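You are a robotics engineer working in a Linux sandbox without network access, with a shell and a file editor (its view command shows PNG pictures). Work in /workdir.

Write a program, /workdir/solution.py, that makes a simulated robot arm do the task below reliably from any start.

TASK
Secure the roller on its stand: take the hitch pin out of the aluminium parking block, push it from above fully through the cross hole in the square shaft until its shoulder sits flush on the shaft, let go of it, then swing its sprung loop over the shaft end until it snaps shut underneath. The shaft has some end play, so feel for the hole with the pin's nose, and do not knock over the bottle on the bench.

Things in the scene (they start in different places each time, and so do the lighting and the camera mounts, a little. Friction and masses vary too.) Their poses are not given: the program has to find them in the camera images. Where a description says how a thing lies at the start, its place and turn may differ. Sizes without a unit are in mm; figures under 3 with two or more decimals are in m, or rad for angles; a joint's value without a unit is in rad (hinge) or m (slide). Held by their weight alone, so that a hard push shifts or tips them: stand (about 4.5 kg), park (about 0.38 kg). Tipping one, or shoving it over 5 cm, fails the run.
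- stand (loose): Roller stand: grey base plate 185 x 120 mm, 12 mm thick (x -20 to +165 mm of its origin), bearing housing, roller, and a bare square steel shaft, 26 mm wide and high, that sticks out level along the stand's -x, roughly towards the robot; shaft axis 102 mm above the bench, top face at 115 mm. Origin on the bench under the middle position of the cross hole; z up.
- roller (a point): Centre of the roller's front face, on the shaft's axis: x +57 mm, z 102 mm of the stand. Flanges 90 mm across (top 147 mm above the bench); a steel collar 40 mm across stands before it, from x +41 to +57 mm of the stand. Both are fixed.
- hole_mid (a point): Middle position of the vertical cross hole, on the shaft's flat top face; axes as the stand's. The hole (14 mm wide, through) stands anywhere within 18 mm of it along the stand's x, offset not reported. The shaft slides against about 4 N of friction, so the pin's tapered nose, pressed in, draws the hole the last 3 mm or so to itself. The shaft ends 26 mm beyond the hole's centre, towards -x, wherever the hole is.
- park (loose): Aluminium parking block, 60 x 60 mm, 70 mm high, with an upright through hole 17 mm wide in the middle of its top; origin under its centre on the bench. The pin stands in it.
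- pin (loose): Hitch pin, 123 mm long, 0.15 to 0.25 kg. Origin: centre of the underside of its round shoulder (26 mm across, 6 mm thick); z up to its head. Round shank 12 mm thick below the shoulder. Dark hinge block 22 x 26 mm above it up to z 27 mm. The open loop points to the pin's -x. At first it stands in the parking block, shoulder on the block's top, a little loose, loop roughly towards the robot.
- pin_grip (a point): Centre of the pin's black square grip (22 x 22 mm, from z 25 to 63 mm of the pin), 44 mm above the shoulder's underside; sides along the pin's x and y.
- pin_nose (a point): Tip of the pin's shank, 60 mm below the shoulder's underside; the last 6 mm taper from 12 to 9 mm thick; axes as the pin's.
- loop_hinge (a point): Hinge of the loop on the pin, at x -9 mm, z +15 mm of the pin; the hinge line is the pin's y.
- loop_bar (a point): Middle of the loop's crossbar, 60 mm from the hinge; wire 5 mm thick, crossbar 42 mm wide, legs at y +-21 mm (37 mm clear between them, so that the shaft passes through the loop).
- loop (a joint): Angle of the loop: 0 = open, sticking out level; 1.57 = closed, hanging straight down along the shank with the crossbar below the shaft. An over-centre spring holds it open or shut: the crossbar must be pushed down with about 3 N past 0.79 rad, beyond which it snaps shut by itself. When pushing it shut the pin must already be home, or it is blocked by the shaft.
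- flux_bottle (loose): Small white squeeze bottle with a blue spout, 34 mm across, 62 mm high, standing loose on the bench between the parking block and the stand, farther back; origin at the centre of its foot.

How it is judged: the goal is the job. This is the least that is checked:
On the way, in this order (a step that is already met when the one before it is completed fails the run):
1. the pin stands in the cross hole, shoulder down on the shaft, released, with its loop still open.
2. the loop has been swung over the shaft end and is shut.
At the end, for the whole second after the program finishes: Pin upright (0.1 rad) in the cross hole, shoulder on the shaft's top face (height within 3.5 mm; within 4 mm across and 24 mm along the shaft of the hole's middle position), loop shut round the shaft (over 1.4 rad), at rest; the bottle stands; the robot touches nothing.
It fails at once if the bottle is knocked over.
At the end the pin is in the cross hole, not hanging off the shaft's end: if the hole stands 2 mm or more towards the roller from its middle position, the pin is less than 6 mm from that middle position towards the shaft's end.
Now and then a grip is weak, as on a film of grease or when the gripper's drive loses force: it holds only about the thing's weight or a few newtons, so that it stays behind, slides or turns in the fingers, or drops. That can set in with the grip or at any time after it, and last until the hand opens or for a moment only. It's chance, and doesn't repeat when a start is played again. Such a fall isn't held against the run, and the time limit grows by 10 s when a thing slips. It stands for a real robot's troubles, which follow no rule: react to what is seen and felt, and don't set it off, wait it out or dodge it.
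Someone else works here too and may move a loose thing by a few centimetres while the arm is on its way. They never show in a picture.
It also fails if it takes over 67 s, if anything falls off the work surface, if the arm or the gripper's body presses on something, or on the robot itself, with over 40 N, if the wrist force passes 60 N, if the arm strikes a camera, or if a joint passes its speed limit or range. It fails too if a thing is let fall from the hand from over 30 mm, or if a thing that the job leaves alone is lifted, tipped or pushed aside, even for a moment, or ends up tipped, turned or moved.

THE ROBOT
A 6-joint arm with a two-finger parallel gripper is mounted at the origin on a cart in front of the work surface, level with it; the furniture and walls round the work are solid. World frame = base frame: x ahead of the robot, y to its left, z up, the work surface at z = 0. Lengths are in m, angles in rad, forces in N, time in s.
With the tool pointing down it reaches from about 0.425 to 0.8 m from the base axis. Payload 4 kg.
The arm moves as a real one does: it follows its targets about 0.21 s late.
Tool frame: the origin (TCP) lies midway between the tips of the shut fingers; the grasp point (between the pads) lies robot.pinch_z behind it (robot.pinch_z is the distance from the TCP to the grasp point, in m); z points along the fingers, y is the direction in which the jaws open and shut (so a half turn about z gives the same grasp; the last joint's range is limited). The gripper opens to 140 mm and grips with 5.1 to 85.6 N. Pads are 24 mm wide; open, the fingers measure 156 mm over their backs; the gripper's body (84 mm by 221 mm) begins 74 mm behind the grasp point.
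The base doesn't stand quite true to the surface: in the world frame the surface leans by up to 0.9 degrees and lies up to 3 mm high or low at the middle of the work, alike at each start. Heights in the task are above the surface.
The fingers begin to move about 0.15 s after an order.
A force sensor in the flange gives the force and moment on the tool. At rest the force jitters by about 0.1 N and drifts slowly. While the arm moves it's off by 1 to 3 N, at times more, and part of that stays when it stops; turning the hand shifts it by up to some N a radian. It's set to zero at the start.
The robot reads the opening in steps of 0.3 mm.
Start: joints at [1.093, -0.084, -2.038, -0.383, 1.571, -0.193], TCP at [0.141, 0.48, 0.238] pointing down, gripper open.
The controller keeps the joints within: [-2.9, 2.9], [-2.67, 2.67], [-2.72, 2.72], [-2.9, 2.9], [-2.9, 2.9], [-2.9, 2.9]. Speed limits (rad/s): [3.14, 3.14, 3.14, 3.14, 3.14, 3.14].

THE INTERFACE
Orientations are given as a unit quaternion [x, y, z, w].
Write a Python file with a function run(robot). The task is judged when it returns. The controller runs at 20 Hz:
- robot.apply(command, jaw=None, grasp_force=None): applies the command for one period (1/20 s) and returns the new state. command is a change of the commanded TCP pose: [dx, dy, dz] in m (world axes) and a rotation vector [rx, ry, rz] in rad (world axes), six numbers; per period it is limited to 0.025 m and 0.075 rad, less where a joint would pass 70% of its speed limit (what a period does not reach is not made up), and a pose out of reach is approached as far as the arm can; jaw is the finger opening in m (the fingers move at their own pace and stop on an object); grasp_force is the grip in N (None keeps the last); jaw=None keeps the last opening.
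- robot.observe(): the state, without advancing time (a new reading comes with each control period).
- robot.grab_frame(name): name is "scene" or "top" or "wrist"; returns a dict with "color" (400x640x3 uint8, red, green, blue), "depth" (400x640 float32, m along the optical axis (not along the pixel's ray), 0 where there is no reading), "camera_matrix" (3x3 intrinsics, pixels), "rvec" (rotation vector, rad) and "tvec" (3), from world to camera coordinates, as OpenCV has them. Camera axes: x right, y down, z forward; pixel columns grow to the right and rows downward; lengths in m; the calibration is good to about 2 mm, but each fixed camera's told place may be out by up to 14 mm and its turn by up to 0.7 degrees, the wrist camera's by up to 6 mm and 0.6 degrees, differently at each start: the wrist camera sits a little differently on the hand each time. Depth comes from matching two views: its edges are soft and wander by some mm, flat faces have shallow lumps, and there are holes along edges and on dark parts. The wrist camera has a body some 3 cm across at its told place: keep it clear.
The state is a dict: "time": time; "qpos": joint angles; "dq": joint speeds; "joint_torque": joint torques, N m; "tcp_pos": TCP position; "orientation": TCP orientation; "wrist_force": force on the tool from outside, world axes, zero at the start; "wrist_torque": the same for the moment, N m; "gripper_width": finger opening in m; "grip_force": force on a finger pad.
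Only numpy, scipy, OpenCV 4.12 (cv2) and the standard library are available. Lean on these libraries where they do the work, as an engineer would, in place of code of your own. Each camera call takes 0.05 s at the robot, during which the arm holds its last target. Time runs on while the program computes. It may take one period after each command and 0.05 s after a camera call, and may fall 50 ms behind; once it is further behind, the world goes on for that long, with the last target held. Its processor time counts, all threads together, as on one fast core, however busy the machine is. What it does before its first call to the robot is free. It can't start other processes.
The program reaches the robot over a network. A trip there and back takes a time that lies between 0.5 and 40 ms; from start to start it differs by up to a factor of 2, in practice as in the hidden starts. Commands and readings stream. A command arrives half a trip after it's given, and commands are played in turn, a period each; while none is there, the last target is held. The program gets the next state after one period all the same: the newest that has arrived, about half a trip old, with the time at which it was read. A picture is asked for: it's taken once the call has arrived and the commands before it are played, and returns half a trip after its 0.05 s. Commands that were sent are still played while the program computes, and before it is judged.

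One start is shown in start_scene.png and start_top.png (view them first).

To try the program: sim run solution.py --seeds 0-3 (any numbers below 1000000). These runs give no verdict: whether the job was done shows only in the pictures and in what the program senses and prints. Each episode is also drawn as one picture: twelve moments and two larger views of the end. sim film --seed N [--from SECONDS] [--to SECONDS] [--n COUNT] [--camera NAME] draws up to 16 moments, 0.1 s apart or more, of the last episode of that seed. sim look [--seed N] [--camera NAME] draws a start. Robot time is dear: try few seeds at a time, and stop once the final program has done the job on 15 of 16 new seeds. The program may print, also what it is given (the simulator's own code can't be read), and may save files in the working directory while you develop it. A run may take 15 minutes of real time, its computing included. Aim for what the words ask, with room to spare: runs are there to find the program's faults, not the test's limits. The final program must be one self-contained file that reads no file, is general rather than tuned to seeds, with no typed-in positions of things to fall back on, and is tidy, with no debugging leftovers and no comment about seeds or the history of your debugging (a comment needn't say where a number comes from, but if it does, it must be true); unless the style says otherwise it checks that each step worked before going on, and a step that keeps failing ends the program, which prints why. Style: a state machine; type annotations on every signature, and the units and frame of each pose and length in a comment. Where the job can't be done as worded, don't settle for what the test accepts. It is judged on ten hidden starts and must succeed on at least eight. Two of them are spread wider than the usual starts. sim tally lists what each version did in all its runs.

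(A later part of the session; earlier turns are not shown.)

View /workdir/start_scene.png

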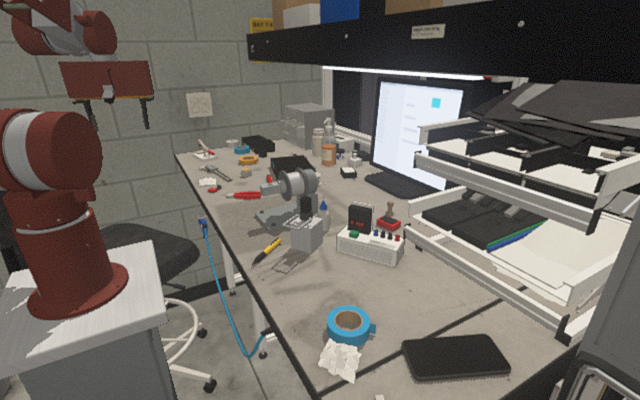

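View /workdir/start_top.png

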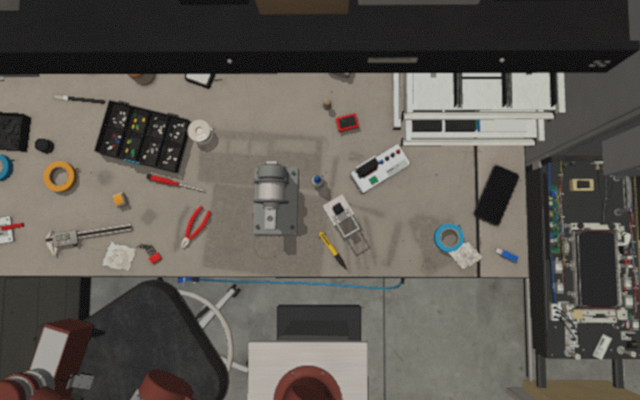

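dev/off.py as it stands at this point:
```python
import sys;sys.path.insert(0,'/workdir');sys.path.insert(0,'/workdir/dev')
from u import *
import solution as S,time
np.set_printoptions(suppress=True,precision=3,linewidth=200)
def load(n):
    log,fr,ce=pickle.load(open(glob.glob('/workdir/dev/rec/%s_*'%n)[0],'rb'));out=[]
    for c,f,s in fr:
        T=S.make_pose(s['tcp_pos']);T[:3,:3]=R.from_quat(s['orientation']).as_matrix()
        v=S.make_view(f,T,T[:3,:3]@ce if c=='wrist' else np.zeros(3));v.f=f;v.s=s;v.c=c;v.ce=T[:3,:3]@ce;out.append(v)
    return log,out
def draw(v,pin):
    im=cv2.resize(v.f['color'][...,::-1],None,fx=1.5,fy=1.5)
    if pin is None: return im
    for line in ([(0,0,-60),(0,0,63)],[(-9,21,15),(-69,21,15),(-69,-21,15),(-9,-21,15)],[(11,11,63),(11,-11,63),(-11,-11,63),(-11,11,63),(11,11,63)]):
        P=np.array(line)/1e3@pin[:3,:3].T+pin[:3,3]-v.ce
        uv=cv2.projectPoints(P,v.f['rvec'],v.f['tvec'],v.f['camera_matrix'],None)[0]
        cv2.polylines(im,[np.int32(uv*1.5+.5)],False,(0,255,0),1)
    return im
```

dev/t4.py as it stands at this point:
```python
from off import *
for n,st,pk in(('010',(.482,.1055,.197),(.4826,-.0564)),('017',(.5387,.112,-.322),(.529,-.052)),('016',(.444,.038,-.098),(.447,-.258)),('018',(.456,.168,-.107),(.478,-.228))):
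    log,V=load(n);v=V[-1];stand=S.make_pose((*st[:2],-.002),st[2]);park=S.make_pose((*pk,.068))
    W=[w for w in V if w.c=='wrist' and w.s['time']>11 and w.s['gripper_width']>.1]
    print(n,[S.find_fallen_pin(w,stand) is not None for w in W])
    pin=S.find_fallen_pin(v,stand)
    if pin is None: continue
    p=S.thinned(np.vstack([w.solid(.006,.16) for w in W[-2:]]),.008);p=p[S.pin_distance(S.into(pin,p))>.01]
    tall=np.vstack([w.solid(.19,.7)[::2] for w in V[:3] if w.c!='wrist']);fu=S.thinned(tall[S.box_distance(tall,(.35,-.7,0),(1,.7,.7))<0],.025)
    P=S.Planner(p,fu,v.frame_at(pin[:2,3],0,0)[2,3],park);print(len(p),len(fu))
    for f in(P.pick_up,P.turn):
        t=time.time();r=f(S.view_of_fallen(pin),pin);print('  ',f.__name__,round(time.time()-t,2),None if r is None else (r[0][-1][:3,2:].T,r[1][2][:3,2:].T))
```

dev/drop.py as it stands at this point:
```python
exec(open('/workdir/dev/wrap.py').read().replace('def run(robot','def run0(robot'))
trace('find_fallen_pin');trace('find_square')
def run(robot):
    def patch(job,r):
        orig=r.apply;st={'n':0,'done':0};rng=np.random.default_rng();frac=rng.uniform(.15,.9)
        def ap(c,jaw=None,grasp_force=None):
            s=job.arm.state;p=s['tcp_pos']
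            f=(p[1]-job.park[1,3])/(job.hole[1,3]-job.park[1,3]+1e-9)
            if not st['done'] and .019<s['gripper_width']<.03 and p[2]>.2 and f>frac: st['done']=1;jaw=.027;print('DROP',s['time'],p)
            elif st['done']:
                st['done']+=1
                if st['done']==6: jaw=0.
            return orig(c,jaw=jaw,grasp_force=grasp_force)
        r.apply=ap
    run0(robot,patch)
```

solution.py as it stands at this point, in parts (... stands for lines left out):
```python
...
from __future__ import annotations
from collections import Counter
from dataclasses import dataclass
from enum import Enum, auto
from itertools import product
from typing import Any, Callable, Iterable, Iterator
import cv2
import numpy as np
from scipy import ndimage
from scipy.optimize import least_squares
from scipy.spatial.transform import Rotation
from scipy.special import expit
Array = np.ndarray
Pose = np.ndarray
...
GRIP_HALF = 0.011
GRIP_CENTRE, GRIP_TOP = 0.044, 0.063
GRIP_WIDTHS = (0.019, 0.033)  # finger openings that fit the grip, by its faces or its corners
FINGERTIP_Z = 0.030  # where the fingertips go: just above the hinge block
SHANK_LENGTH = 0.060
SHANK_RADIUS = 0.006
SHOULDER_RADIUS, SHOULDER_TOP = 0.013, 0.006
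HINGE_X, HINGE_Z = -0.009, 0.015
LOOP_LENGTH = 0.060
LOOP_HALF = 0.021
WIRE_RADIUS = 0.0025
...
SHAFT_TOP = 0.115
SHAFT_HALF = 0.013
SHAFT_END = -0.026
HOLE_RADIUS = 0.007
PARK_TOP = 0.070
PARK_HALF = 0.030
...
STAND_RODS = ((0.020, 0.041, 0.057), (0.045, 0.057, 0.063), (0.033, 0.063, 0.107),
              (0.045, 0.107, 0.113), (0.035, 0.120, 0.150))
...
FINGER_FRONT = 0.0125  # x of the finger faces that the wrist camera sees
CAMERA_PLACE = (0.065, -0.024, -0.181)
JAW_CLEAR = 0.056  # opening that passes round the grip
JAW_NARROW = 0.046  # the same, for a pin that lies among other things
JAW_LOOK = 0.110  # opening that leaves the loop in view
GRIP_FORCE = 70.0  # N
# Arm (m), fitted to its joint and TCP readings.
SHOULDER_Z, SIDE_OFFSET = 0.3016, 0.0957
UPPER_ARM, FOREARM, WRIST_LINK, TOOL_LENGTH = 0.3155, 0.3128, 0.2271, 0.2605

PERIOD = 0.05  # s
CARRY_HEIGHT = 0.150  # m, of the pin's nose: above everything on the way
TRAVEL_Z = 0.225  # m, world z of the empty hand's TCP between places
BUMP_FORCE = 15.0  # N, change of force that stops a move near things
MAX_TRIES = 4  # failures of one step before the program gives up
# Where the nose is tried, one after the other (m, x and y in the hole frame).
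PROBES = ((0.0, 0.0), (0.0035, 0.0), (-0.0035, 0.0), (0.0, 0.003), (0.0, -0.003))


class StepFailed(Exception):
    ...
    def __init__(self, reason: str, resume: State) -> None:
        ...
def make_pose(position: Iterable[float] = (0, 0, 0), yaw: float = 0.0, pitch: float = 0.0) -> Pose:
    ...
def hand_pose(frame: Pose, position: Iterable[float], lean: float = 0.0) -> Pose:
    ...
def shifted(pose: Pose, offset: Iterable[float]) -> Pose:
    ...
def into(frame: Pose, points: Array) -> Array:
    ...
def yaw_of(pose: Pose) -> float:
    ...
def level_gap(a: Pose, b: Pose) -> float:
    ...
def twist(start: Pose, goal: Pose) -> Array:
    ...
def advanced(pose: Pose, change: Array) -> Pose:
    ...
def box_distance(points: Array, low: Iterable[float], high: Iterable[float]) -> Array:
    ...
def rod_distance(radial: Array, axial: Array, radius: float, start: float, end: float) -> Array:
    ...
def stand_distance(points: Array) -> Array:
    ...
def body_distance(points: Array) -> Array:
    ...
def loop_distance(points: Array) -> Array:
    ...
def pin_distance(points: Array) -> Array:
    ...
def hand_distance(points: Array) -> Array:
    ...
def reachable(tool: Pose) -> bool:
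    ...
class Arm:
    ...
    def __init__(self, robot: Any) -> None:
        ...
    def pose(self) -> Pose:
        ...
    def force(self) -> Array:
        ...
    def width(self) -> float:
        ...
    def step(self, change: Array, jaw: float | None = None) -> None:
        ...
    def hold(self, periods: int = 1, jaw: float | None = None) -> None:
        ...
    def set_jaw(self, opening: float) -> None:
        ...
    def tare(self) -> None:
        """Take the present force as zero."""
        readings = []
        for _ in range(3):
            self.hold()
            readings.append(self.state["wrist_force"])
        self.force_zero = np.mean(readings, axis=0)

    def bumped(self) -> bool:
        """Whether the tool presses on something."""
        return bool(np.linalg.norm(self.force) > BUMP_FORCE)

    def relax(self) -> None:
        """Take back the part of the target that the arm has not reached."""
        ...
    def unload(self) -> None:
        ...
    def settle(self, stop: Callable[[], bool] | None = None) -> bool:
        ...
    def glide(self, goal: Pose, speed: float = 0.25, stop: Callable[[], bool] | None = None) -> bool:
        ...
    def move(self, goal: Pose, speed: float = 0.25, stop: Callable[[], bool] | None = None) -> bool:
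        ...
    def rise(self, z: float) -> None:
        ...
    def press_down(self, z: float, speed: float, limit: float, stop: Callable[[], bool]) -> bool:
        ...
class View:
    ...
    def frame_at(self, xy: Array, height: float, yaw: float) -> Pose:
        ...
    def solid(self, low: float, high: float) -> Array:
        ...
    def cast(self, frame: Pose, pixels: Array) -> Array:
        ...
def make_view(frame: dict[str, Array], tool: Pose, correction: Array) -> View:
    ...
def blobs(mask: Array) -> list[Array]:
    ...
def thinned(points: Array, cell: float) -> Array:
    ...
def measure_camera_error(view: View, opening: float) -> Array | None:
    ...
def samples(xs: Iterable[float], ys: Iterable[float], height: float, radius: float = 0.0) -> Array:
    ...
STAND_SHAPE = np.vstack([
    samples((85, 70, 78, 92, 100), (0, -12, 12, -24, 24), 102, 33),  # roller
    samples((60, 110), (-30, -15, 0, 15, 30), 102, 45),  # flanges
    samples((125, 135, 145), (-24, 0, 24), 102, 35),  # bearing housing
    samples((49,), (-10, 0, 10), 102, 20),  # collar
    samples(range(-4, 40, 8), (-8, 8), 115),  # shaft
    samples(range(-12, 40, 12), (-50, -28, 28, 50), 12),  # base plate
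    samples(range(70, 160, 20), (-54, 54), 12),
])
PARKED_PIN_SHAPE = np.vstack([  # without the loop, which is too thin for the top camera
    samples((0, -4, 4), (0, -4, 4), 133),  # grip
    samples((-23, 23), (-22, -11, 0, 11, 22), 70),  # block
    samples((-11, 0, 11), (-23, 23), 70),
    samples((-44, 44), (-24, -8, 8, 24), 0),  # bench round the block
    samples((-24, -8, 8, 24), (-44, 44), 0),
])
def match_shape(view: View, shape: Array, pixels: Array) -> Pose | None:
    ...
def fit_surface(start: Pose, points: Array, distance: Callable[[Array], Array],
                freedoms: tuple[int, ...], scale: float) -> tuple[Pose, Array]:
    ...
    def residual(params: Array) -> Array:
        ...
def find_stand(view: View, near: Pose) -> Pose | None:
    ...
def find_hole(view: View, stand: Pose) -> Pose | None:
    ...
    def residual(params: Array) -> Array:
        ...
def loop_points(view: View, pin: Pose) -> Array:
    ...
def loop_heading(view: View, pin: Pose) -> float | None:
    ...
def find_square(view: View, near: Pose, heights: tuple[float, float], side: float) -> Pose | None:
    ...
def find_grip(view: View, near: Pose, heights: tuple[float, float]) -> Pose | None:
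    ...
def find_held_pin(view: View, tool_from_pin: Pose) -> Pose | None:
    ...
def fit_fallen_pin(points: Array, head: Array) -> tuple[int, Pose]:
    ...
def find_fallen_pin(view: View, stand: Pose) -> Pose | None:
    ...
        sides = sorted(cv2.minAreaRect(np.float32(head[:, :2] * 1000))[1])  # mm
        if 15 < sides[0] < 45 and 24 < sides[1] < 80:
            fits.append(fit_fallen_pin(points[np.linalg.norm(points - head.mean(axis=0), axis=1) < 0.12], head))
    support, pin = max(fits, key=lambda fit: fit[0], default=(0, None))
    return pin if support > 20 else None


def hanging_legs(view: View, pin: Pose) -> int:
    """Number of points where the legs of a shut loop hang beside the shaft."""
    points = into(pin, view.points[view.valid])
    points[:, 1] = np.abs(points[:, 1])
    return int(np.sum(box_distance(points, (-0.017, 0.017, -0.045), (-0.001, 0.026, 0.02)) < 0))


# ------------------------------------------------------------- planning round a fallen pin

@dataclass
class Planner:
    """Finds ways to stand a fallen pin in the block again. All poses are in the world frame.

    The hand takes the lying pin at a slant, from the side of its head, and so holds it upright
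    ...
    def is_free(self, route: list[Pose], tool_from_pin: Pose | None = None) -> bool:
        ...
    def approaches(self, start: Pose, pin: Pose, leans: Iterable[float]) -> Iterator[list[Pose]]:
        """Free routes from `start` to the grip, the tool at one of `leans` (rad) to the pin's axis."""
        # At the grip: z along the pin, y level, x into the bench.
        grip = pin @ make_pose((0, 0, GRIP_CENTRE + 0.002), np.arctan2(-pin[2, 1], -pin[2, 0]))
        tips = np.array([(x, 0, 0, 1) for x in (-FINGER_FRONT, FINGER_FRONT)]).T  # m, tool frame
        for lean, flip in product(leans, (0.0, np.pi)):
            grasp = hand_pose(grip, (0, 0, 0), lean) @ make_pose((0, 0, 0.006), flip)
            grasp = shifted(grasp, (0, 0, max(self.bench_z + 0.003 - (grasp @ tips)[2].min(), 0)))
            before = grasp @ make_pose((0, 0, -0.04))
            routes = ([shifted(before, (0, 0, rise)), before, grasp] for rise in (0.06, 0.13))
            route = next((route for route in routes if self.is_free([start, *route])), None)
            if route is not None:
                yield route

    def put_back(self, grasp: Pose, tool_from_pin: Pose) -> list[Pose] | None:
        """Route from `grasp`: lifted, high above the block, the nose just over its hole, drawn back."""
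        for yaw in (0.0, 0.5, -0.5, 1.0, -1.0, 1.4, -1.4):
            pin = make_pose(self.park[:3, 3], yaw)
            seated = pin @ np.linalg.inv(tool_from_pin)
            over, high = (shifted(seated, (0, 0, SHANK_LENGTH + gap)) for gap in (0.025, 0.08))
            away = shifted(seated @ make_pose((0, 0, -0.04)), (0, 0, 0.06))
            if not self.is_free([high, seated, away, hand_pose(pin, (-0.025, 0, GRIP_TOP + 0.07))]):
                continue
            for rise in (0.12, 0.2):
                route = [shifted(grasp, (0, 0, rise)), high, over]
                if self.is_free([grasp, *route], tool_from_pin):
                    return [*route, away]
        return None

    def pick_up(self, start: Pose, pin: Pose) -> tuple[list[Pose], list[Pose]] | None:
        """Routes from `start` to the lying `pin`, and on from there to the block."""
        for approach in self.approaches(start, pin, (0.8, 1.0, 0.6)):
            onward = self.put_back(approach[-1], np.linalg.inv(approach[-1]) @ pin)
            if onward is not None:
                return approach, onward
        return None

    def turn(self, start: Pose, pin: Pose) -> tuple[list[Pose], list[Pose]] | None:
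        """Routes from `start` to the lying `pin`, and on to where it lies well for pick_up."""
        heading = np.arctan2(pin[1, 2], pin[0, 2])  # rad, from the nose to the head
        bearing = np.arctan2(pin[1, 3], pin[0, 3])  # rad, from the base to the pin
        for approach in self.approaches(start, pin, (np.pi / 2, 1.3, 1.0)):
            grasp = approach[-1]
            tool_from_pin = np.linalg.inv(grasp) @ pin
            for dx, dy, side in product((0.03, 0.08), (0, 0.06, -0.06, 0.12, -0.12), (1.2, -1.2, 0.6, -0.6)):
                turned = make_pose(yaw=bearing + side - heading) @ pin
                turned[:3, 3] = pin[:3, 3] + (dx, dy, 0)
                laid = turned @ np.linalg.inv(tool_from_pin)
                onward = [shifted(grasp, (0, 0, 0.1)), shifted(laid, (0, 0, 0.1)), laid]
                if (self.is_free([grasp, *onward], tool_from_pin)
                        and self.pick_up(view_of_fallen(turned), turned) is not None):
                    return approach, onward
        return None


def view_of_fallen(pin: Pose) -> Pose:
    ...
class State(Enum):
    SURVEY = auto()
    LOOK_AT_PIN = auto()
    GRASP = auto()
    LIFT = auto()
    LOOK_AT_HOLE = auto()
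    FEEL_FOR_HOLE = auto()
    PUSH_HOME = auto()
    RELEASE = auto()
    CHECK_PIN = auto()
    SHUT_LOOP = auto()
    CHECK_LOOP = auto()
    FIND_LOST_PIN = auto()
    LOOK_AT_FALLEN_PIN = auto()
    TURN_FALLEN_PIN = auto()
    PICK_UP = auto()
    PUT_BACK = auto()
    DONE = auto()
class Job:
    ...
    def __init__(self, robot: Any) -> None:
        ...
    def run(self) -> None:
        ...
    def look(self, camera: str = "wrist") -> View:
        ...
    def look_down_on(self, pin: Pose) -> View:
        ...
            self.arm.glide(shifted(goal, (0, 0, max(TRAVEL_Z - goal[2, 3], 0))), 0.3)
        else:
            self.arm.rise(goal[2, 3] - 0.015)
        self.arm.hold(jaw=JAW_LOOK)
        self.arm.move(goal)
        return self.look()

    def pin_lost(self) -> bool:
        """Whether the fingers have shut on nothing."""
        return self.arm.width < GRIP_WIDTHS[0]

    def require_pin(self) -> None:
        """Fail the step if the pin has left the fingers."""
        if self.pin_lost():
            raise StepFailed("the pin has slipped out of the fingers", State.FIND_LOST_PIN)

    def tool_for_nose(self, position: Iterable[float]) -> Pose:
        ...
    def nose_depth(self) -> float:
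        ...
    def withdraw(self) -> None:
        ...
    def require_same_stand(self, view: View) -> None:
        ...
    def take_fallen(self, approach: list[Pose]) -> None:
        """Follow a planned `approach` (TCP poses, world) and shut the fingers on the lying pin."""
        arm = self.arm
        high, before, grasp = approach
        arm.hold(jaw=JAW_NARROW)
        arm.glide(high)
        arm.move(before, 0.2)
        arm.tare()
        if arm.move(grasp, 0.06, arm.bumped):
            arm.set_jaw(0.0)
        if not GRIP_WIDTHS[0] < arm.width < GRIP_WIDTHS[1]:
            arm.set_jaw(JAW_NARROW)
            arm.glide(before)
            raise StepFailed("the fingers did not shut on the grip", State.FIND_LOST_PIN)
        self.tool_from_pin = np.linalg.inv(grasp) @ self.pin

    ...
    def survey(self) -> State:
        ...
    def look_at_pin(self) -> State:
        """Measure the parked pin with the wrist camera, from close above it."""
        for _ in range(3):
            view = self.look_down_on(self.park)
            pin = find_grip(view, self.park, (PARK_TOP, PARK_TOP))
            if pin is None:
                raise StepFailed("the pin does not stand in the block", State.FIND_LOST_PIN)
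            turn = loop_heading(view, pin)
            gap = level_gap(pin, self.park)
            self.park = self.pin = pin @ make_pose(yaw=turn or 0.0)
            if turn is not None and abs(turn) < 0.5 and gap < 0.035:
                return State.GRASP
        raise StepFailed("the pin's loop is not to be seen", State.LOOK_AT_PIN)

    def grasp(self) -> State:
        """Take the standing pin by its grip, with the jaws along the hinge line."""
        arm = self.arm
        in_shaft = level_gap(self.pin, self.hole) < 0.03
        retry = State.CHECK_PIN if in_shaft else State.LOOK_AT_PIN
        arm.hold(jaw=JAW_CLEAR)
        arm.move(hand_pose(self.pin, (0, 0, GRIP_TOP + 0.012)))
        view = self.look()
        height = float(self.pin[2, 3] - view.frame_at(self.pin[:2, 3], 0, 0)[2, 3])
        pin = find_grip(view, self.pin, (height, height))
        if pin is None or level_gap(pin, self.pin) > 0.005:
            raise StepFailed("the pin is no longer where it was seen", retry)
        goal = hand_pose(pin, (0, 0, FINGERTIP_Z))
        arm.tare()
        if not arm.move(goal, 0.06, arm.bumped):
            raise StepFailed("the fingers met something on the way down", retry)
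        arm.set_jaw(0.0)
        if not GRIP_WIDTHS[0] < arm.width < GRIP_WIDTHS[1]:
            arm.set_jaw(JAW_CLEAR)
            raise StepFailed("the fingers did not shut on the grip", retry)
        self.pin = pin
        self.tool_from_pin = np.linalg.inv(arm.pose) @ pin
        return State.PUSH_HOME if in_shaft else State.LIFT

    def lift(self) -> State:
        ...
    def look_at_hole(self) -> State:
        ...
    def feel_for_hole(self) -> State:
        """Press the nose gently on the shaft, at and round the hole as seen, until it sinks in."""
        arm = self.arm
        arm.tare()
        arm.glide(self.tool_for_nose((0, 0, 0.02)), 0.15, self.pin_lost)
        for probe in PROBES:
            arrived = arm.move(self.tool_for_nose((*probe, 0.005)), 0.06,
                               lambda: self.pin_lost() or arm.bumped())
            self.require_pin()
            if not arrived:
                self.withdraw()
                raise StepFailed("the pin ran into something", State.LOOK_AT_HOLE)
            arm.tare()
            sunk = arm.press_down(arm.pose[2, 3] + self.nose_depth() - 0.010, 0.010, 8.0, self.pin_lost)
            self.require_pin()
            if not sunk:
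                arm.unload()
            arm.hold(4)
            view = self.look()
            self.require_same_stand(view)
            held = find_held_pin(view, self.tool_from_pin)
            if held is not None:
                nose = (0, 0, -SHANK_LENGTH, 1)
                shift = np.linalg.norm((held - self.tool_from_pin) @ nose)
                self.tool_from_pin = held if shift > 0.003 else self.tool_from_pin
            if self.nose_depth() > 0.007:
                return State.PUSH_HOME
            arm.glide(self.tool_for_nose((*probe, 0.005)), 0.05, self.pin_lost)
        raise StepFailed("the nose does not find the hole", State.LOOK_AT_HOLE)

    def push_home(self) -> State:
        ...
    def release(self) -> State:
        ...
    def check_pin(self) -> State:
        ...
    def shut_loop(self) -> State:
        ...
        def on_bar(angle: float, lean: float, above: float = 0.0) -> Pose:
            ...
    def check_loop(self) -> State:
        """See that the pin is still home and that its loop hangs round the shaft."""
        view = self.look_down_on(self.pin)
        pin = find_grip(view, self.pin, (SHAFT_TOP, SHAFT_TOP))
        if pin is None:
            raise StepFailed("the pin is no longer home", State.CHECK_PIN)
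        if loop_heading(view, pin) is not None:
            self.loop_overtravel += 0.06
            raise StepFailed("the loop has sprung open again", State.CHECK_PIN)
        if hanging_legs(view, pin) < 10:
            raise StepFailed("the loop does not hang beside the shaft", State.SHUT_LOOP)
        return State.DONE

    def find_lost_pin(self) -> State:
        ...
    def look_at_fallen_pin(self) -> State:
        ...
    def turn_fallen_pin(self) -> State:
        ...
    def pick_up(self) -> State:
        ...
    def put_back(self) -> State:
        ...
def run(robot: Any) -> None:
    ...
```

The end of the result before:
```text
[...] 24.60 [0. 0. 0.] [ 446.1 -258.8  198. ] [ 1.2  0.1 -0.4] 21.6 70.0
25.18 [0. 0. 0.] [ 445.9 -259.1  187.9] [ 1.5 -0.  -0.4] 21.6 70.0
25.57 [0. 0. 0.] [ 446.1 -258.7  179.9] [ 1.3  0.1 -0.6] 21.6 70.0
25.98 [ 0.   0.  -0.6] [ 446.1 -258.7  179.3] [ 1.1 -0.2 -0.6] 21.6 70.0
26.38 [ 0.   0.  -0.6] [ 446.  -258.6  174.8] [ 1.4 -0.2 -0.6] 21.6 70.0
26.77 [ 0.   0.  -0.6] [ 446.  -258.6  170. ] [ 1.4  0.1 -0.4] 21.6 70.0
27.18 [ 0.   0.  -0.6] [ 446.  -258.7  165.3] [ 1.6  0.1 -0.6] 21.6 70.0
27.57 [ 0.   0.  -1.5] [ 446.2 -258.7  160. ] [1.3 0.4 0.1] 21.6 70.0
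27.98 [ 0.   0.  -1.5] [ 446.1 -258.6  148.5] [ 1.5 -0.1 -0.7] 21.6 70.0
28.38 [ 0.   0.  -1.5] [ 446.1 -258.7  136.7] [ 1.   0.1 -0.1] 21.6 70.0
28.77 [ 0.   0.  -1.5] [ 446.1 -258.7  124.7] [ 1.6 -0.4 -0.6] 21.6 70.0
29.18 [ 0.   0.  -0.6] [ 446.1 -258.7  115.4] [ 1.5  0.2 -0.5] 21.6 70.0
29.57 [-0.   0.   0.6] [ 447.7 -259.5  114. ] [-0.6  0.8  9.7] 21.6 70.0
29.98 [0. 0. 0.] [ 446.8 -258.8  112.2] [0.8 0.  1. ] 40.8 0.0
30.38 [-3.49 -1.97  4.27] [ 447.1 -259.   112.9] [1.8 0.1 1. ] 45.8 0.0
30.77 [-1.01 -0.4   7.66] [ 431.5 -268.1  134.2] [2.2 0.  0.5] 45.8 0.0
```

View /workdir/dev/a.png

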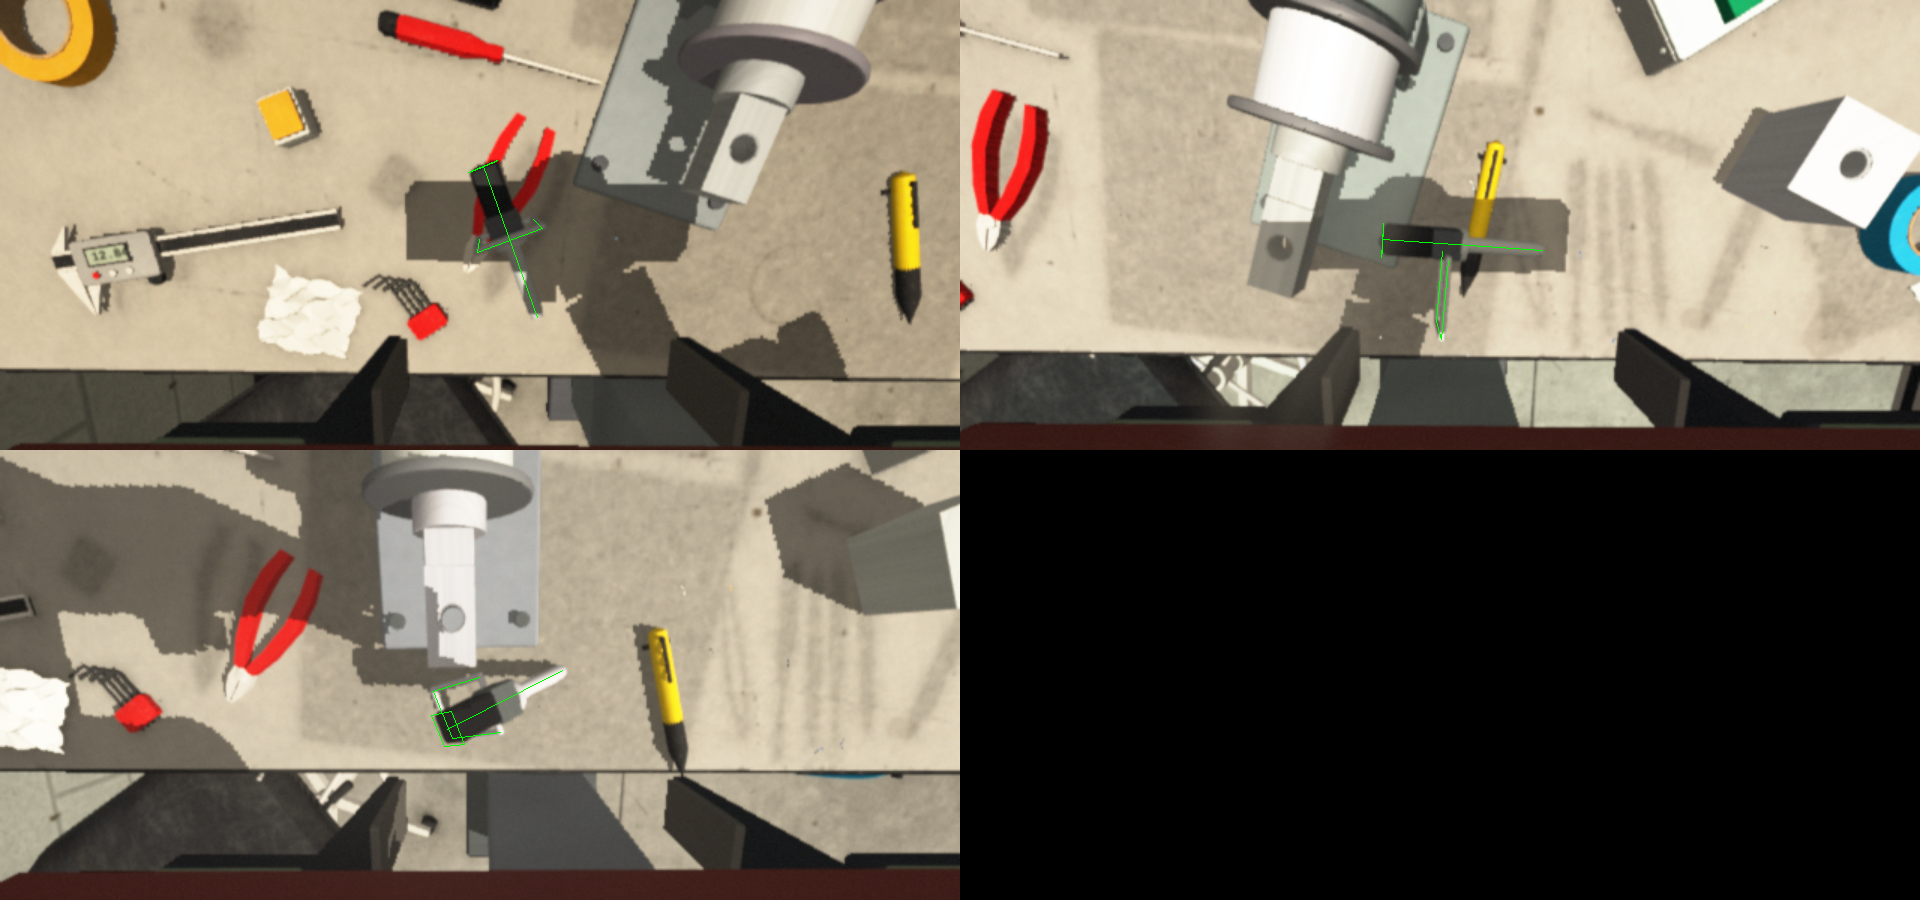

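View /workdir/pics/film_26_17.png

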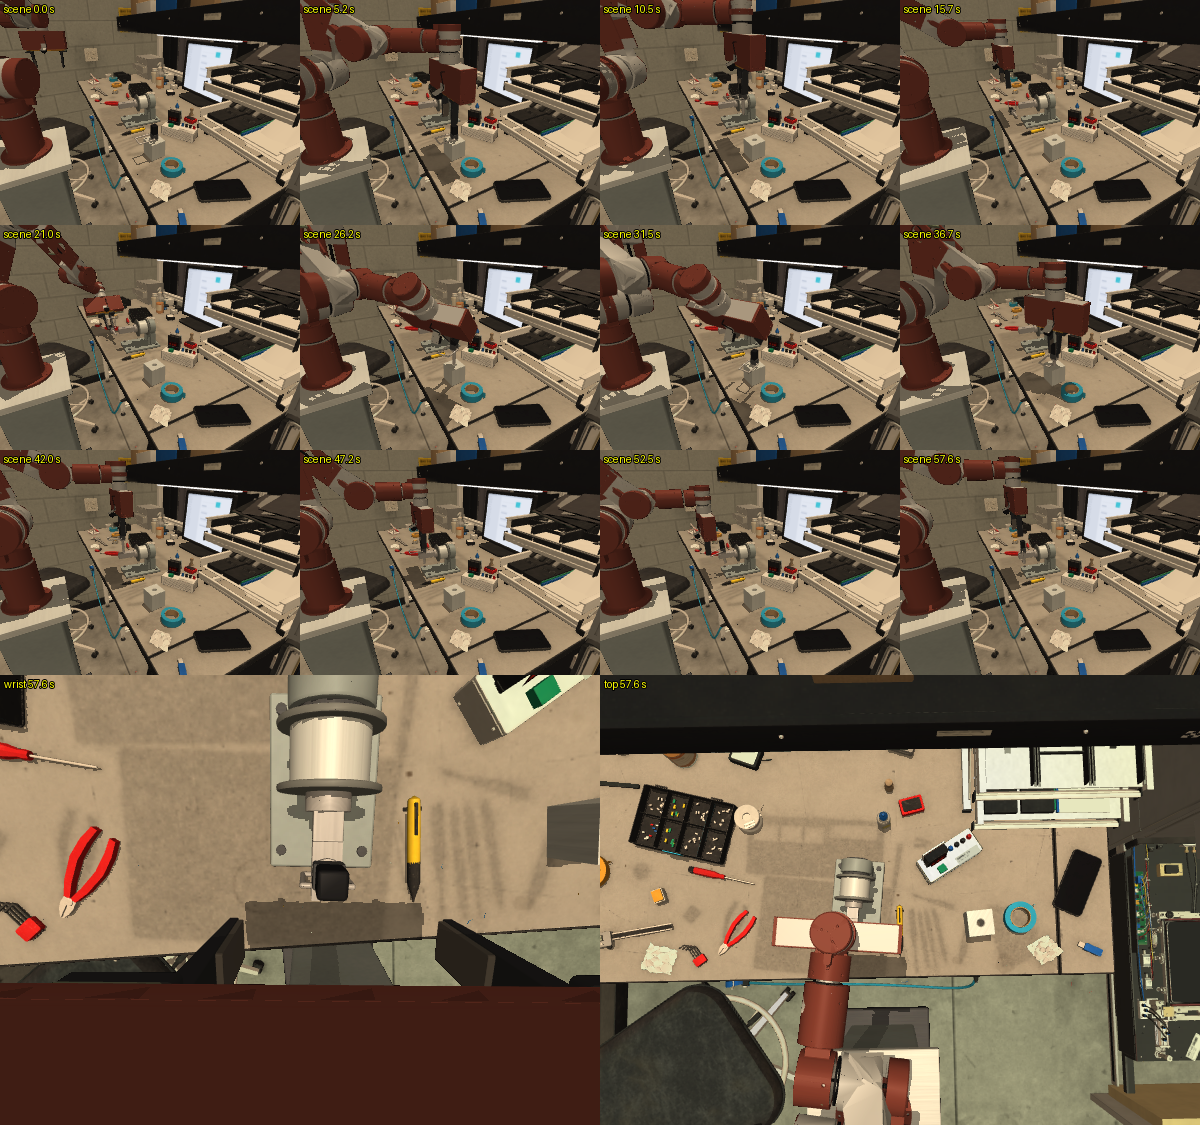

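```bash
cd /workdir; python3 - <<'E'
s=open('solution.py').read()
def rep(a,b):
    global s
    assert s.count(a)==1,(s.count(a),a)
    s=s.replace(a,b)
def between(a,b,new):
    global s
    i=s.index(a);j=s.index(b,i);s=s[:i]+new+s[j:]
between("        for lean, flip in product(leans","    def put_back(self, grasp",'''        loop = samples(range(-69, -9, 6), (-21, 21), 15) @ pin[:3, :3].T + pin[:3, 3]
        for lean, flip in product(leans, (0.0, np.pi)):
            for depth in (0.006, 0.0):  # m, of the TCP beyond the pin's axis
                grasp = hand_pose(grip, (0, 0, 0), lean) @ make_pose((0, 0, depth), flip)
                grasp = shifted(grasp, (0, 0, max(self.bench_z + 0.003 - (grasp @ tips)[2].min(), 0)))
                if hand_distance(into(grasp, loop)).min() < 0.005:
                    continue
                before = grasp @ make_pose((0, 0, -0.04))
                routes = ([shifted(before, (0, 0, rise)), before, grasp] for rise in (0.05, 0.13, 0.0))
                route = next((route for route in routes if self.is_free([start, *route])), None)
                if route is not None:
                    yield route
                    break

''')
rep("(0.8, 1.0, 0.6))","(0.8, 1.0, 0.6, 0.4))")
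rep("(np.pi / 2, 1.3, 1.0))","(1.55, 1.3, 1.8, 1.05, 2.05, 0.8))")
rep('''        if arm.move(grasp, 0.06, arm.bumped):
            arm.set_jaw(0.0)
''','''        if not arm.move(grasp, 0.05, lambda: bool(np.linalg.norm(arm.force) > 6.0)):
            arm.unload()  # a fingertip has landed on something; the grip may be within reach even so
        self.tool_from_pin = np.linalg.inv(arm.pose) @ self.pin
        if np.linalg.norm(twist(arm.pose, grasp)[:3]) < 0.009:
            arm.set_jaw(0.0)
''')
rep("        self.tool_from_pin = np.linalg.inv(grasp) @ self.pin\n","")
open('solution.py','w').write(s)
E
cat > dev/t4.py <<'E'
from off import *
for n in sys.argv[1:]:
    log,V=load(n);v=V[-1];stand=S.make_pose((2,2,0))
    c=[s for c,j,s in log if .019<s['gripper_width']<.03][0];park=S.make_pose((*c['tcp_pos'][:2],.068))
    W=[w for w in V if w.c=='wrist' and w.s['time']>11 and w.s['gripper_width']>.1]
    pin=S.find_fallen_pin(v,stand)
    if pin is None: continue
    p=S.thinned(np.vstack([w.solid(.006,.16) for w in W[-2:]]),.008);p=p[S.pin_distance(S.into(pin,p))>.01]
    tall=np.vstack([w.solid(.19,.7)[::2] for w in V[:3] if w.c!='wrist']);fu=S.thinned(tall[S.box_distance(tall,(.35,-.7,0),(1,.7,.7))<0],.025)
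    P=S.Planner(p,fu,v.frame_at(pin[:2,3],0,0)[2,3],park);print(n,pin[:3,2:].T.ravel())
    ok=False
    for f in(P.pick_up,P.turn):
        t=time.time();r=f(S.view_of_fallen(pin),pin);print('  ',f.__name__,round(time.time()-t,2),None if r is None else (r[0][-1][:3,2:].T.ravel(),r[1][2][:3,2:].T.ravel()));ok|=r is not None
    if not ok:
        grip = pin @ S.make_pose((0, 0, .046), np.arctan2(-pin[2, 1], -pin[2, 0]))
        for l in np.arange(.3,2.4,.25):
            for fl in(0,np.pi):
                g=S.hand_pose(grip,(0,0,0),l)@S.make_pose(yaw=fl);L=S.into(g,p);d=S.hand_distance(L);print('     ',round(l,2),round(fl),S.reachable(g),S.reachable(g@S.make_pose((0,0,-.04))),round(d.min()*1e3),L[d.argmin()],p[d.argmin()])
E
python3 dev/t4.py 010 017 016 021 020 019
```

```text
010 [ 0.713  0.7   -0.037  0.469  0.191  0.011]
   pick_up 0.05 (array([-0.515, -0.506, -0.691,  0.499,  0.22 ,  0.006]), array([ 0.311,  0.646, -0.697,  0.484, -0.053,  0.195]))
   turn 0.27 None
017 [-0.796 -0.604 -0.022  0.419  0.158  0.008]
   pick_up 0.08 None
   turn 0.65 (array([ 0.034,  0.026, -0.999,  0.382,  0.131,  0.001]), array([-0.   , -0.043, -0.999,  0.449,  0.204,  0.001]))
016 [-0.66   0.749 -0.056  0.413  0.179  0.013]
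   pick_up 0.18 (array([ 0.486, -0.552, -0.677,  0.385,  0.21 ,  0.008]), array([-0.02 , -0.717, -0.697,  0.447, -0.26 ,  0.195]))
   turn 0.08 (array([ 0.051, -0.058, -0.997,  0.383,  0.213,  0.004]), array([ 0.003, -0.077, -0.997,  0.441,  0.225,  0.004]))
021 [0.935 0.354 0.021 0.438 0.348 0.014]
   pick_up 0.07 (array([-0.489, -0.185, -0.853,  0.478,  0.363,  0.01 ]), array([ 0.727,  0.424, -0.54 ,  0.493, -0.178,  0.196]))
   turn 0.13 (array([-0.231, -0.087, -0.969,  0.479,  0.364,  0.01 ]), array([-0.073, -0.236, -0.969,  0.481,  0.39 ,  0.01 ]))
020 [ 0.076  0.992  0.095  0.424 -0.013  0.019]
   pick_up 0.16 None
   turn 0.33 (array([ 0.042,  0.542, -0.839,  0.428,  0.036,  0.018]), array([ 0.212,  0.501, -0.839,  0.473, -0.088,  0.018]))
019 [-0.262  0.696  0.668  0.39   0.115  0.039]
   pick_up 0.15 None
   turn 0.19 None
      0.3 0 True True 5 [-0.018  0.042 -0.037] [0.416 0.166 0.11 ]
      0.3 3 True True 5 [ 0.018 -0.042 -0.037] [0.416 0.166 0.11 ]
      0.55 0 True True -3 [-0.008  0.042 -0.04 ] [0.416 0.166 0.11 ]
      0.55 3 True True -3 [ 0.008 -0.042 -0.04 ] [0.416 0.166 0.11 ]
      0.8 0 True True -4 [-0.009  0.038 -0.04 ] [0.416 0.154 0.11 ]
      0.8 3 True True -4 [ 0.009 -0.038 -0.04 ] [0.416 0.154 0.11 ]
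      1.05 0 True True -8 [-0.     0.037 -0.042] [0.416 0.152 0.111]
      1.05 3 True True -8 [ 0.    -0.037 -0.042] [0.416 0.152 0.111]
      1.3 0 True True -11 [ 0.002  0.034 -0.044] [0.416 0.143 0.11 ]
      1.3 3 True True -11 [-0.002 -0.034 -0.044] [0.416 0.143 0.11 ]
      1.55 0 True True -2 [-0.017  0.106 -0.087] [0.502 0.119 0.125]
      1.55 3 True True -2 [ 0.017 -0.106 -0.087] [0.502 0.119 0.125]
      1.8 0 True True -4 [ 0.005  0.106 -0.089] [0.502 0.119 0.125]
      1.8 3 True True -4 [-0.005 -0.106 -0.089] [0.502 0.119 0.125]
      2.05 0 False False 0 [ 0.021  0.105 -0.085] [0.502 0.117 0.119]
      2.05 3 True True 0 [-0.021 -0.105 -0.085] [0.502 0.117 0.119]
      2.3 0 False False -14 [-0.036  0.01  -0.305] [ 0.496 -0.136  0.067]
      2.3 3 True True -14 [ 0.036 -0.01  -0.305] [ 0.496 -0.136  0.067]
```

```bash
cd /workdir; cat > dev/t5.py <<'E'
from off import *
log,V=load('022');v=V[0];T=S.into(v.tool,v.points[v.valid])+v.tool[:3,:3].T@(-v.ce*0)
for y0 in(0,.09):
  q=T[(abs(T[:,1]-y0)<.01)&(T[:,2]<-.04)]
  print([(z,round(float(np.median(q[abs(q[:,2]*1e3-z)<2,0]))*1e3)) for z in range(-150,-50,8) if (abs(q[:,2]*1e3-z)<2).sum()>5])
for n in '008 011 014 022 013 009 012 015'.split():
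    log,V=load(n);t0=V[-2].s['time'];L=[s for c,j,s in log if s['time']>t0]
    z=np.array([s['tcp_pos'][2] for s in L]);k=z.argmin();f0=[s for s in L if s['tcp_pos'][2]<.14][3]['wrist_force']
    lean=np.arccos(-R.from_quat(L[k]['orientation']).as_matrix()[2,2])
    res=[]
    for v in V[-2:]:
        pin=S.find_grip(v,S.make_pose(v.tool[:3,3],S.yaw_of(v.tool)),(.115,.115));P=S.into(pin,v.points[v.valid]);P=P[np.linalg.norm(P,axis=1)<.09]
        sc=[]
        for a in np.arange(0,1.6,.2):
            fr=S.make_pose((-.009,0,.015),pitch=-a)@S.make_pose((.009,0,-.015));Q=S.into(fr,P)
            sc.append(int(((abs(S.loop_distance(Q))<.002)&(Q[:,0]<-.025)&(abs(Q[:,1])>.017)).sum()))
        res.append((pin[:2,3],sc))
    print(n,'lean %.2f q3 %.2f'%(lean,min(s['qpos'][2] for s in L)),'Fend',L[k]['wrist_force']-f0,'Fmax %.1f'%max(np.linalg.norm(s['wrist_force']-f0) for s in L if s['tcp_pos'][2]<.135),'moved',(res[1][0]-res[0][0])*1e3,res[0][1],res[1][1])
E
python3 dev/t5.py
```

```text
[(-134, 21), (-126, 26), (-118, 26), (-110, 26), (-102, 26), (-94, 22)]
[(-70, 12), (-62, 12), (-54, 9)]
008 lean 0.05 q3 -2.69 Fend [ 0.116 -0.135  0.091] Fmax 3.9 moved [-0.43   0.362] [257, 66, 32, 24, 20, 6, 11, 7] [0, 0, 0, 0, 0, 1, 3, 9]
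011 lean 0.19 q3 -2.71 Fend [0.043 0.59  0.219] Fmax 4.5 moved [-0.201  0.321] [202, 46, 17, 14, 5, 1, 0, 8] [0, 0, 0, 0, 0, 0, 0, 6]
014 lean 0.18 q3 -2.62 Fend [-0.1    0.106 -0.064] Fmax 4.2 moved [-1.244  0.481] [90, 15, 15, 9, 9, 2, 1, 2] [0, 0, 0, 0, 0, 1, 3, 7]
022 lean 0.01 q3 -2.68 Fend [-0.26   0.248 -0.786] Fmax 6.2 moved [-1.589  0.703] [271, 50, 46, 21, 6, 6, 4, 1] [0, 0, 0, 0, 0, 0, 1, 4]
013 lean 0.25 q3 -2.58 Fend [ 0.217  0.376 -0.055] Fmax 4.2 moved [-0.486 -0.442] [57, 20, 4, 10, 9, 3, 0, 0] [0, 0, 0, 0, 0, 0, 3, 0]
009 lean 0.25 q3 -2.47 Fend [-0.168  0.536  0.038] Fmax 4.1 moved [-0.545 -0.23 ] [220, 60, 38, 16, 15, 8, 5, 1] [0, 0, 0, 1, 0, 1, 1, 7]
012 lean 0.24 q3 -2.67 Fend [-0.459  0.396 -0.019] Fmax 4.3 moved [-0.39  -0.698] [283, 74, 28, 26, 23, 26, 12, 6] [0, 0, 0, 0, 0, 0, 1, 0]
015 lean 0.25 q3 -2.69 Fend [-0.431 -0.148 -0.514] Fmax 4.3 moved [ 0.078 -0.481] [228, 35, 29, 4, 6, 6, 4, 11] [0, 0, 0, 1, 2, 1, 0, 0]
```

```bash
cd /workdir; python3 - <<'E'
s=open('solution.py').read()
def rep(a,b):
    global s
    assert s.count(a)==1,(s.count(a),a)
    s=s.replace(a,b)
def between(a,b,new):
    global s
    i=s.index(a);j=s.index(b,i);s=s[:i]+new+s[j:]
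rep("(0.8, 1.0, 0.6, 0.4))","(0.8, 1.0, 0.6, 0.4, 0.25))")
between("def hanging_legs","# ------------------------------------------------------------- planning",'''def loop_sticks_out(view: View, pin: Pose) -> bool:
    """Whether the legs of the loop are seen at any angle short of shut; `pin` is in the world frame."""
    points = view.points[view.valid]
    points = points[np.linalg.norm(points - pin[:3, 3], axis=1) < 0.09]
    hinge = np.array([HINGE_X, 0, HINGE_Z])
    for angle in np.arange(0, 1.25, 0.1):
        local = into(pin @ make_pose(hinge, pitch=-angle) @ make_pose(-hinge), points)
        legs = local[(local[:, 0] < -0.025) & (np.abs(local[:, 1]) > 0.017)]
        if np.sum(np.abs(loop_distance(legs)) < 0.002) > 25:
            return True
    return False


''')
between("        if loop_heading(view, pin) is not None:\n            self.loop_over","        return State.DONE\n",'''        if loop_heading(view, pin) is not None:
            self.loop_overtravel += 0.05
            raise StepFailed("the loop has sprung open again", State.CHECK_PIN)
        if loop_sticks_out(view, pin):
            self.loop_overtravel += 0.05
            raise StepFailed("the loop has stopped short", State.SHUT_LOOP)
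''')
rep("BUMP_FORCE = 15.0  # N, change of force that stops a move near things","TOUCH_FORCE = 7.0  # N, change of force that stops a move on which nothing should be met\nBUMP_FORCE = 15.0  # N, the same while the loop is pushed")
between("    def bumped(self)","    def relax",'''    def touching(self) -> bool:
        """Whether the tool has met something."""
        return bool(np.linalg.norm(self.force) > TOUCH_FORCE)

    def bumped(self) -> bool:
        """Whether the tool presses hard on something."""
        return bool(np.linalg.norm(self.force) > BUMP_FORCE)

''')
rep("lambda: bool(np.linalg.norm(arm.force) > 6.0))","arm.touching)")
between("        arm.hold(jaw=JAW_CLEAR)\n        arm.move(hand_pose(self.pin","        arm.set_jaw(0.0)\n        if not GRIP",'''        arm.hold(jaw=JAW_CLEAR)
        arm.move(hand_pose(self.pin, (0, 0, GRIP_TOP + 0.010)))
        self.confirm_pin(retry)
        arm.tare()
        if not arm.move(hand_pose(self.pin, (0, 0, FINGERTIP_Z)), 0.033, arm.touching):
            raise StepFailed("the fingers met something on the way down", retry)
        self.confirm_pin(retry)
''')
rep('''        self.pin = pin
        self.tool_from_pin = np.linalg.inv(arm.pose) @ pin
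''','''        self.tool_from_pin = np.linalg.inv(arm.pose) @ self.pin
''')
rep('''    def pin_lost(self)''','''    def confirm_pin(self, retry: State) -> None:
        """Measure the standing pin again, and fail the step if it has been moved."""
        view = self.look()
        height = float(self.pin[2, 3] - view.frame_at(self.pin[:2, 3], 0, 0)[2, 3])
        pin = find_grip(view, self.pin, (height, height))
        if pin is None or level_gap(pin, self.pin) > 0.005:
            raise StepFailed("the pin is no longer where it was seen", retry)
        self.pin = pin

    def pin_lost(self)''')
rep('''        arm.glide(self.tool_for_nose((0, 0, 0.02)), 0.15, self.pin_lost)
        for probe in PROBES:
            arrived = arm.move(self.tool_for_nose((*probe, 0.005)), 0.06,
                               lambda: self.pin_lost() or arm.bumped())
''','''        arrived = arm.glide(self.tool_for_nose((0, 0, 0.02)), 0.1, self.disturbed)
        for probe in PROBES:
            arrived = arrived and arm.move(self.tool_for_nose((*probe, 0.005)), 0.04, self.disturbed)
''')
rep('''    def require_pin(self)''','''    def disturbed(self) -> bool:
        """Whether the pin has been lost or has met something."""
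        return self.pin_lost() or self.arm.touching()

    def require_pin(self)''')
open('solution.py','w').write(s)
w=open('dev/wrap.py').read().replace('hanging_legs','loop_sticks_out');open('dev/wrap.py','w').write(w)
E
sim run dev/drop.py --seeds 21-24 > dev/out.txt; grep -v '^ *\. \(find_grip\|measure\|hang\|find_square\|find_stand\|loop_h\)' dev/out.txt
```

```text
seed 21: ran (58.48 s, 2.22 s of it while the program computed)
  peaks (forces smoothed over 0.04 s; joint_speed as a share of its limit): {'wrist_N': 12.13, 'joint_speed': 0.65}
  printed:
      0.0 s  SURVEY
      0.5 s  LOOK_AT_PIN
      6.0 s  GRASP
      9.5 s  LIFT
                . find_held_pin [-0.2 -0.5 30.1] yaw -0.000 zx -0.015 zz -1.00
     11.7 s  LOOK_AT_HOLE
    DROP 12.2417 [ 0.4710637  -0.11892075  0.23945102]
             LOOK_AT_HOLE failed: the pin has slipped out of the fingers
     12.9 s  FIND_LOST_PIN
                . find_fallen_pin [391.9 -45.   40.9] yaw -1.223 zx -0.248 zz 0.66
     15.0 s  LOOK_AT_FALLEN_PIN
                . find_fallen_pin [392.1 -44.5  40.7] yaw -1.215 zx -0.255 zz 0.66
     16.8 s  PICK_UP
     24.4 s  PUT_BACK
                . find_held_pin [38.3 -0.  19. ] yaw -0.012 zx -0.837 zz -0.55
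     31.1 s  LOOK_AT_PIN
     33.1 s  GRASP
     36.5 s  LIFT
                . find_held_pin [ 0.7 -0.8 29.9] yaw -0.000 zx -0.023 zz -1.00
     38.8 s  LOOK_AT_HOLE
                . find_held_pin [ 0.4 -0.8 29.9] yaw -0.000 zx -0.013 zz -1.00
                . find_hole [444.9  33.1 112.7] yaw -0.287 zx 0.000 zz 1.00
     40.7 s  FEEL_FOR_HOLE
                . find_held_pin [ 0.4 -0.8 29.7] yaw -0.000 zx -0.018 zz -1.00
     44.6 s  PUSH_HOME
                . find_held_pin [ 0.9 -0.8 29.8] yaw -0.000 zx -0.024 zz -1.00
     48.2 s  RELEASE
     49.0 s  CHECK_PIN
     50.5 s  SHUT_LOOP
     55.8 s  CHECK_LOOP
                . loop_sticks_out False
    Done: the pin is home and its loop is shut.
    /workdir/dev/rec/026_2044.pkl
seed 22: ran (27.12 s, 1.93 s of it while the program computed)
  peaks (forces smoothed over 0.04 s; joint_speed as a share of its limit): {'wrist_N': 3.21, 'joint_speed': 0.34}
  printed:
      0.0 s  SURVEY
      0.5 s  LOOK_AT_PIN
      4.1 s  GRASP
      7.6 s  LIFT
                . find_held_pin [ 0.3  0.  54.3] yaw -0.000 zx -0.031 zz -1.00
             LIFT failed: the pin slid in the fingers
      9.9 s  LOOK_AT_PIN
     11.2 s  GRASP
     14.7 s  LIFT
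                . find_held_pin [ 0.1 -0.  30.1] yaw -0.000 zx -0.022 zz -1.00
     16.8 s  LOOK_AT_HOLE
    DROP 17.675 [0.43976791 0.12166448 0.24010612]
             LOOK_AT_HOLE failed: the pin has slipped out of the fingers
     18.2 s  FIND_LOST_PIN
                . find_fallen_pin None
                . find_fallen_pin None
                . find_fallen_pin None
                . find_fallen_pin None
             FIND_LOST_PIN failed: no pin with an open loop is to be seen on the bench
    Giving up in FIND_LOST_PIN: no pin with an open loop is to be seen on the bench
    /workdir/dev/rec/025_2046.pkl
seed 23: ran (18.93 s, 2.6 s of it while the program computed)
  peaks (forces smoothed over 0.04 s; joint_speed as a share of its limit): {'wrist_N': 4.86, 'joint_speed': 0.45}; upsets: ['stand was moved 27 mm at 11.6 s']
  printed:
      0.0 s  SURVEY
      0.5 s  LOOK_AT_PIN
      4.9 s  GRASP
      8.3 s  LIFT
                . find_held_pin [-0.2 -0.3 30.1] yaw -0.000 zx -0.004 zz -1.00
     10.5 s  LOOK_AT_HOLE
    DROP 11.1583 [ 0.48798124 -0.19532431  0.24001174]
             LOOK_AT_HOLE failed: the pin has slipped out of the fingers
     11.9 s  FIND_LOST_PIN
                . find_fallen_pin [493.6 -14.9  15. ] yaw -0.633 zx 0.575 zz -0.04
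     14.0 s  LOOK_AT_FALLEN_PIN
                . find_fallen_pin [493.9 -14.9  14.8] yaw -0.638 zx 0.578 zz -0.04
             LOOK_AT_FALLEN_PIN failed: the hand has no room to take the fallen pin
    Giving up in LOOK_AT_FALLEN_PIN: the hand has no room to take the fallen pin
    /workdir/dev/rec/023_2050.pkl
seed 24: ran (30.57 s, 2.02 s of it while the program computed)
  peaks (forces smoothed over 0.04 s; joint_speed as a share of its limit): {'wrist_N': 3.74, 'joint_speed': 0.42}; upsets: ['stand was moved 35 mm at 20.1 s']
  printed:
      0.0 s  SURVEY
      0.5 s  LOOK_AT_PIN
      4.6 s  GRASP
             GRASP failed: the pin is no longer where it was seen
      7.7 s  LOOK_AT_PIN
      9.1 s  GRASP
             GRASP failed: the pin is no longer where it was seen
     12.1 s  LOOK_AT_PIN
     13.6 s  GRASP
     17.1 s  LIFT
                . find_held_pin [ 0.5  0.  30.2] yaw -0.000 zx -0.017 zz -1.00
     19.3 s  LOOK_AT_HOLE
    DROP 19.925 [ 0.46253444 -0.10999195  0.2393912 ]
             LOOK_AT_HOLE failed: the pin has slipped out of the fingers
     20.6 s  FIND_LOST_PIN
                . find_fallen_pin None
                . find_fallen_pin None
                . find_fallen_pin None
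                . find_fallen_pin None
             FIND_LOST_PIN failed: no pin with an open loop is to be seen on the bench
    Giving up in FIND_LOST_PIN: no pin with an open loop is to be seen on the bench
    /workdir/dev/rec/024_2049.pkl
seed 21 drawn, picture: /workdir/pics/film_30_21.png
seed 22 drawn, picture: /workdir/pics/film_30_22.png
seed 23 drawn, picture: /workdir/pics/film_30_23.png
seed 24 drawn, picture: /workdir/pics/film_30_24.png
4 run
```

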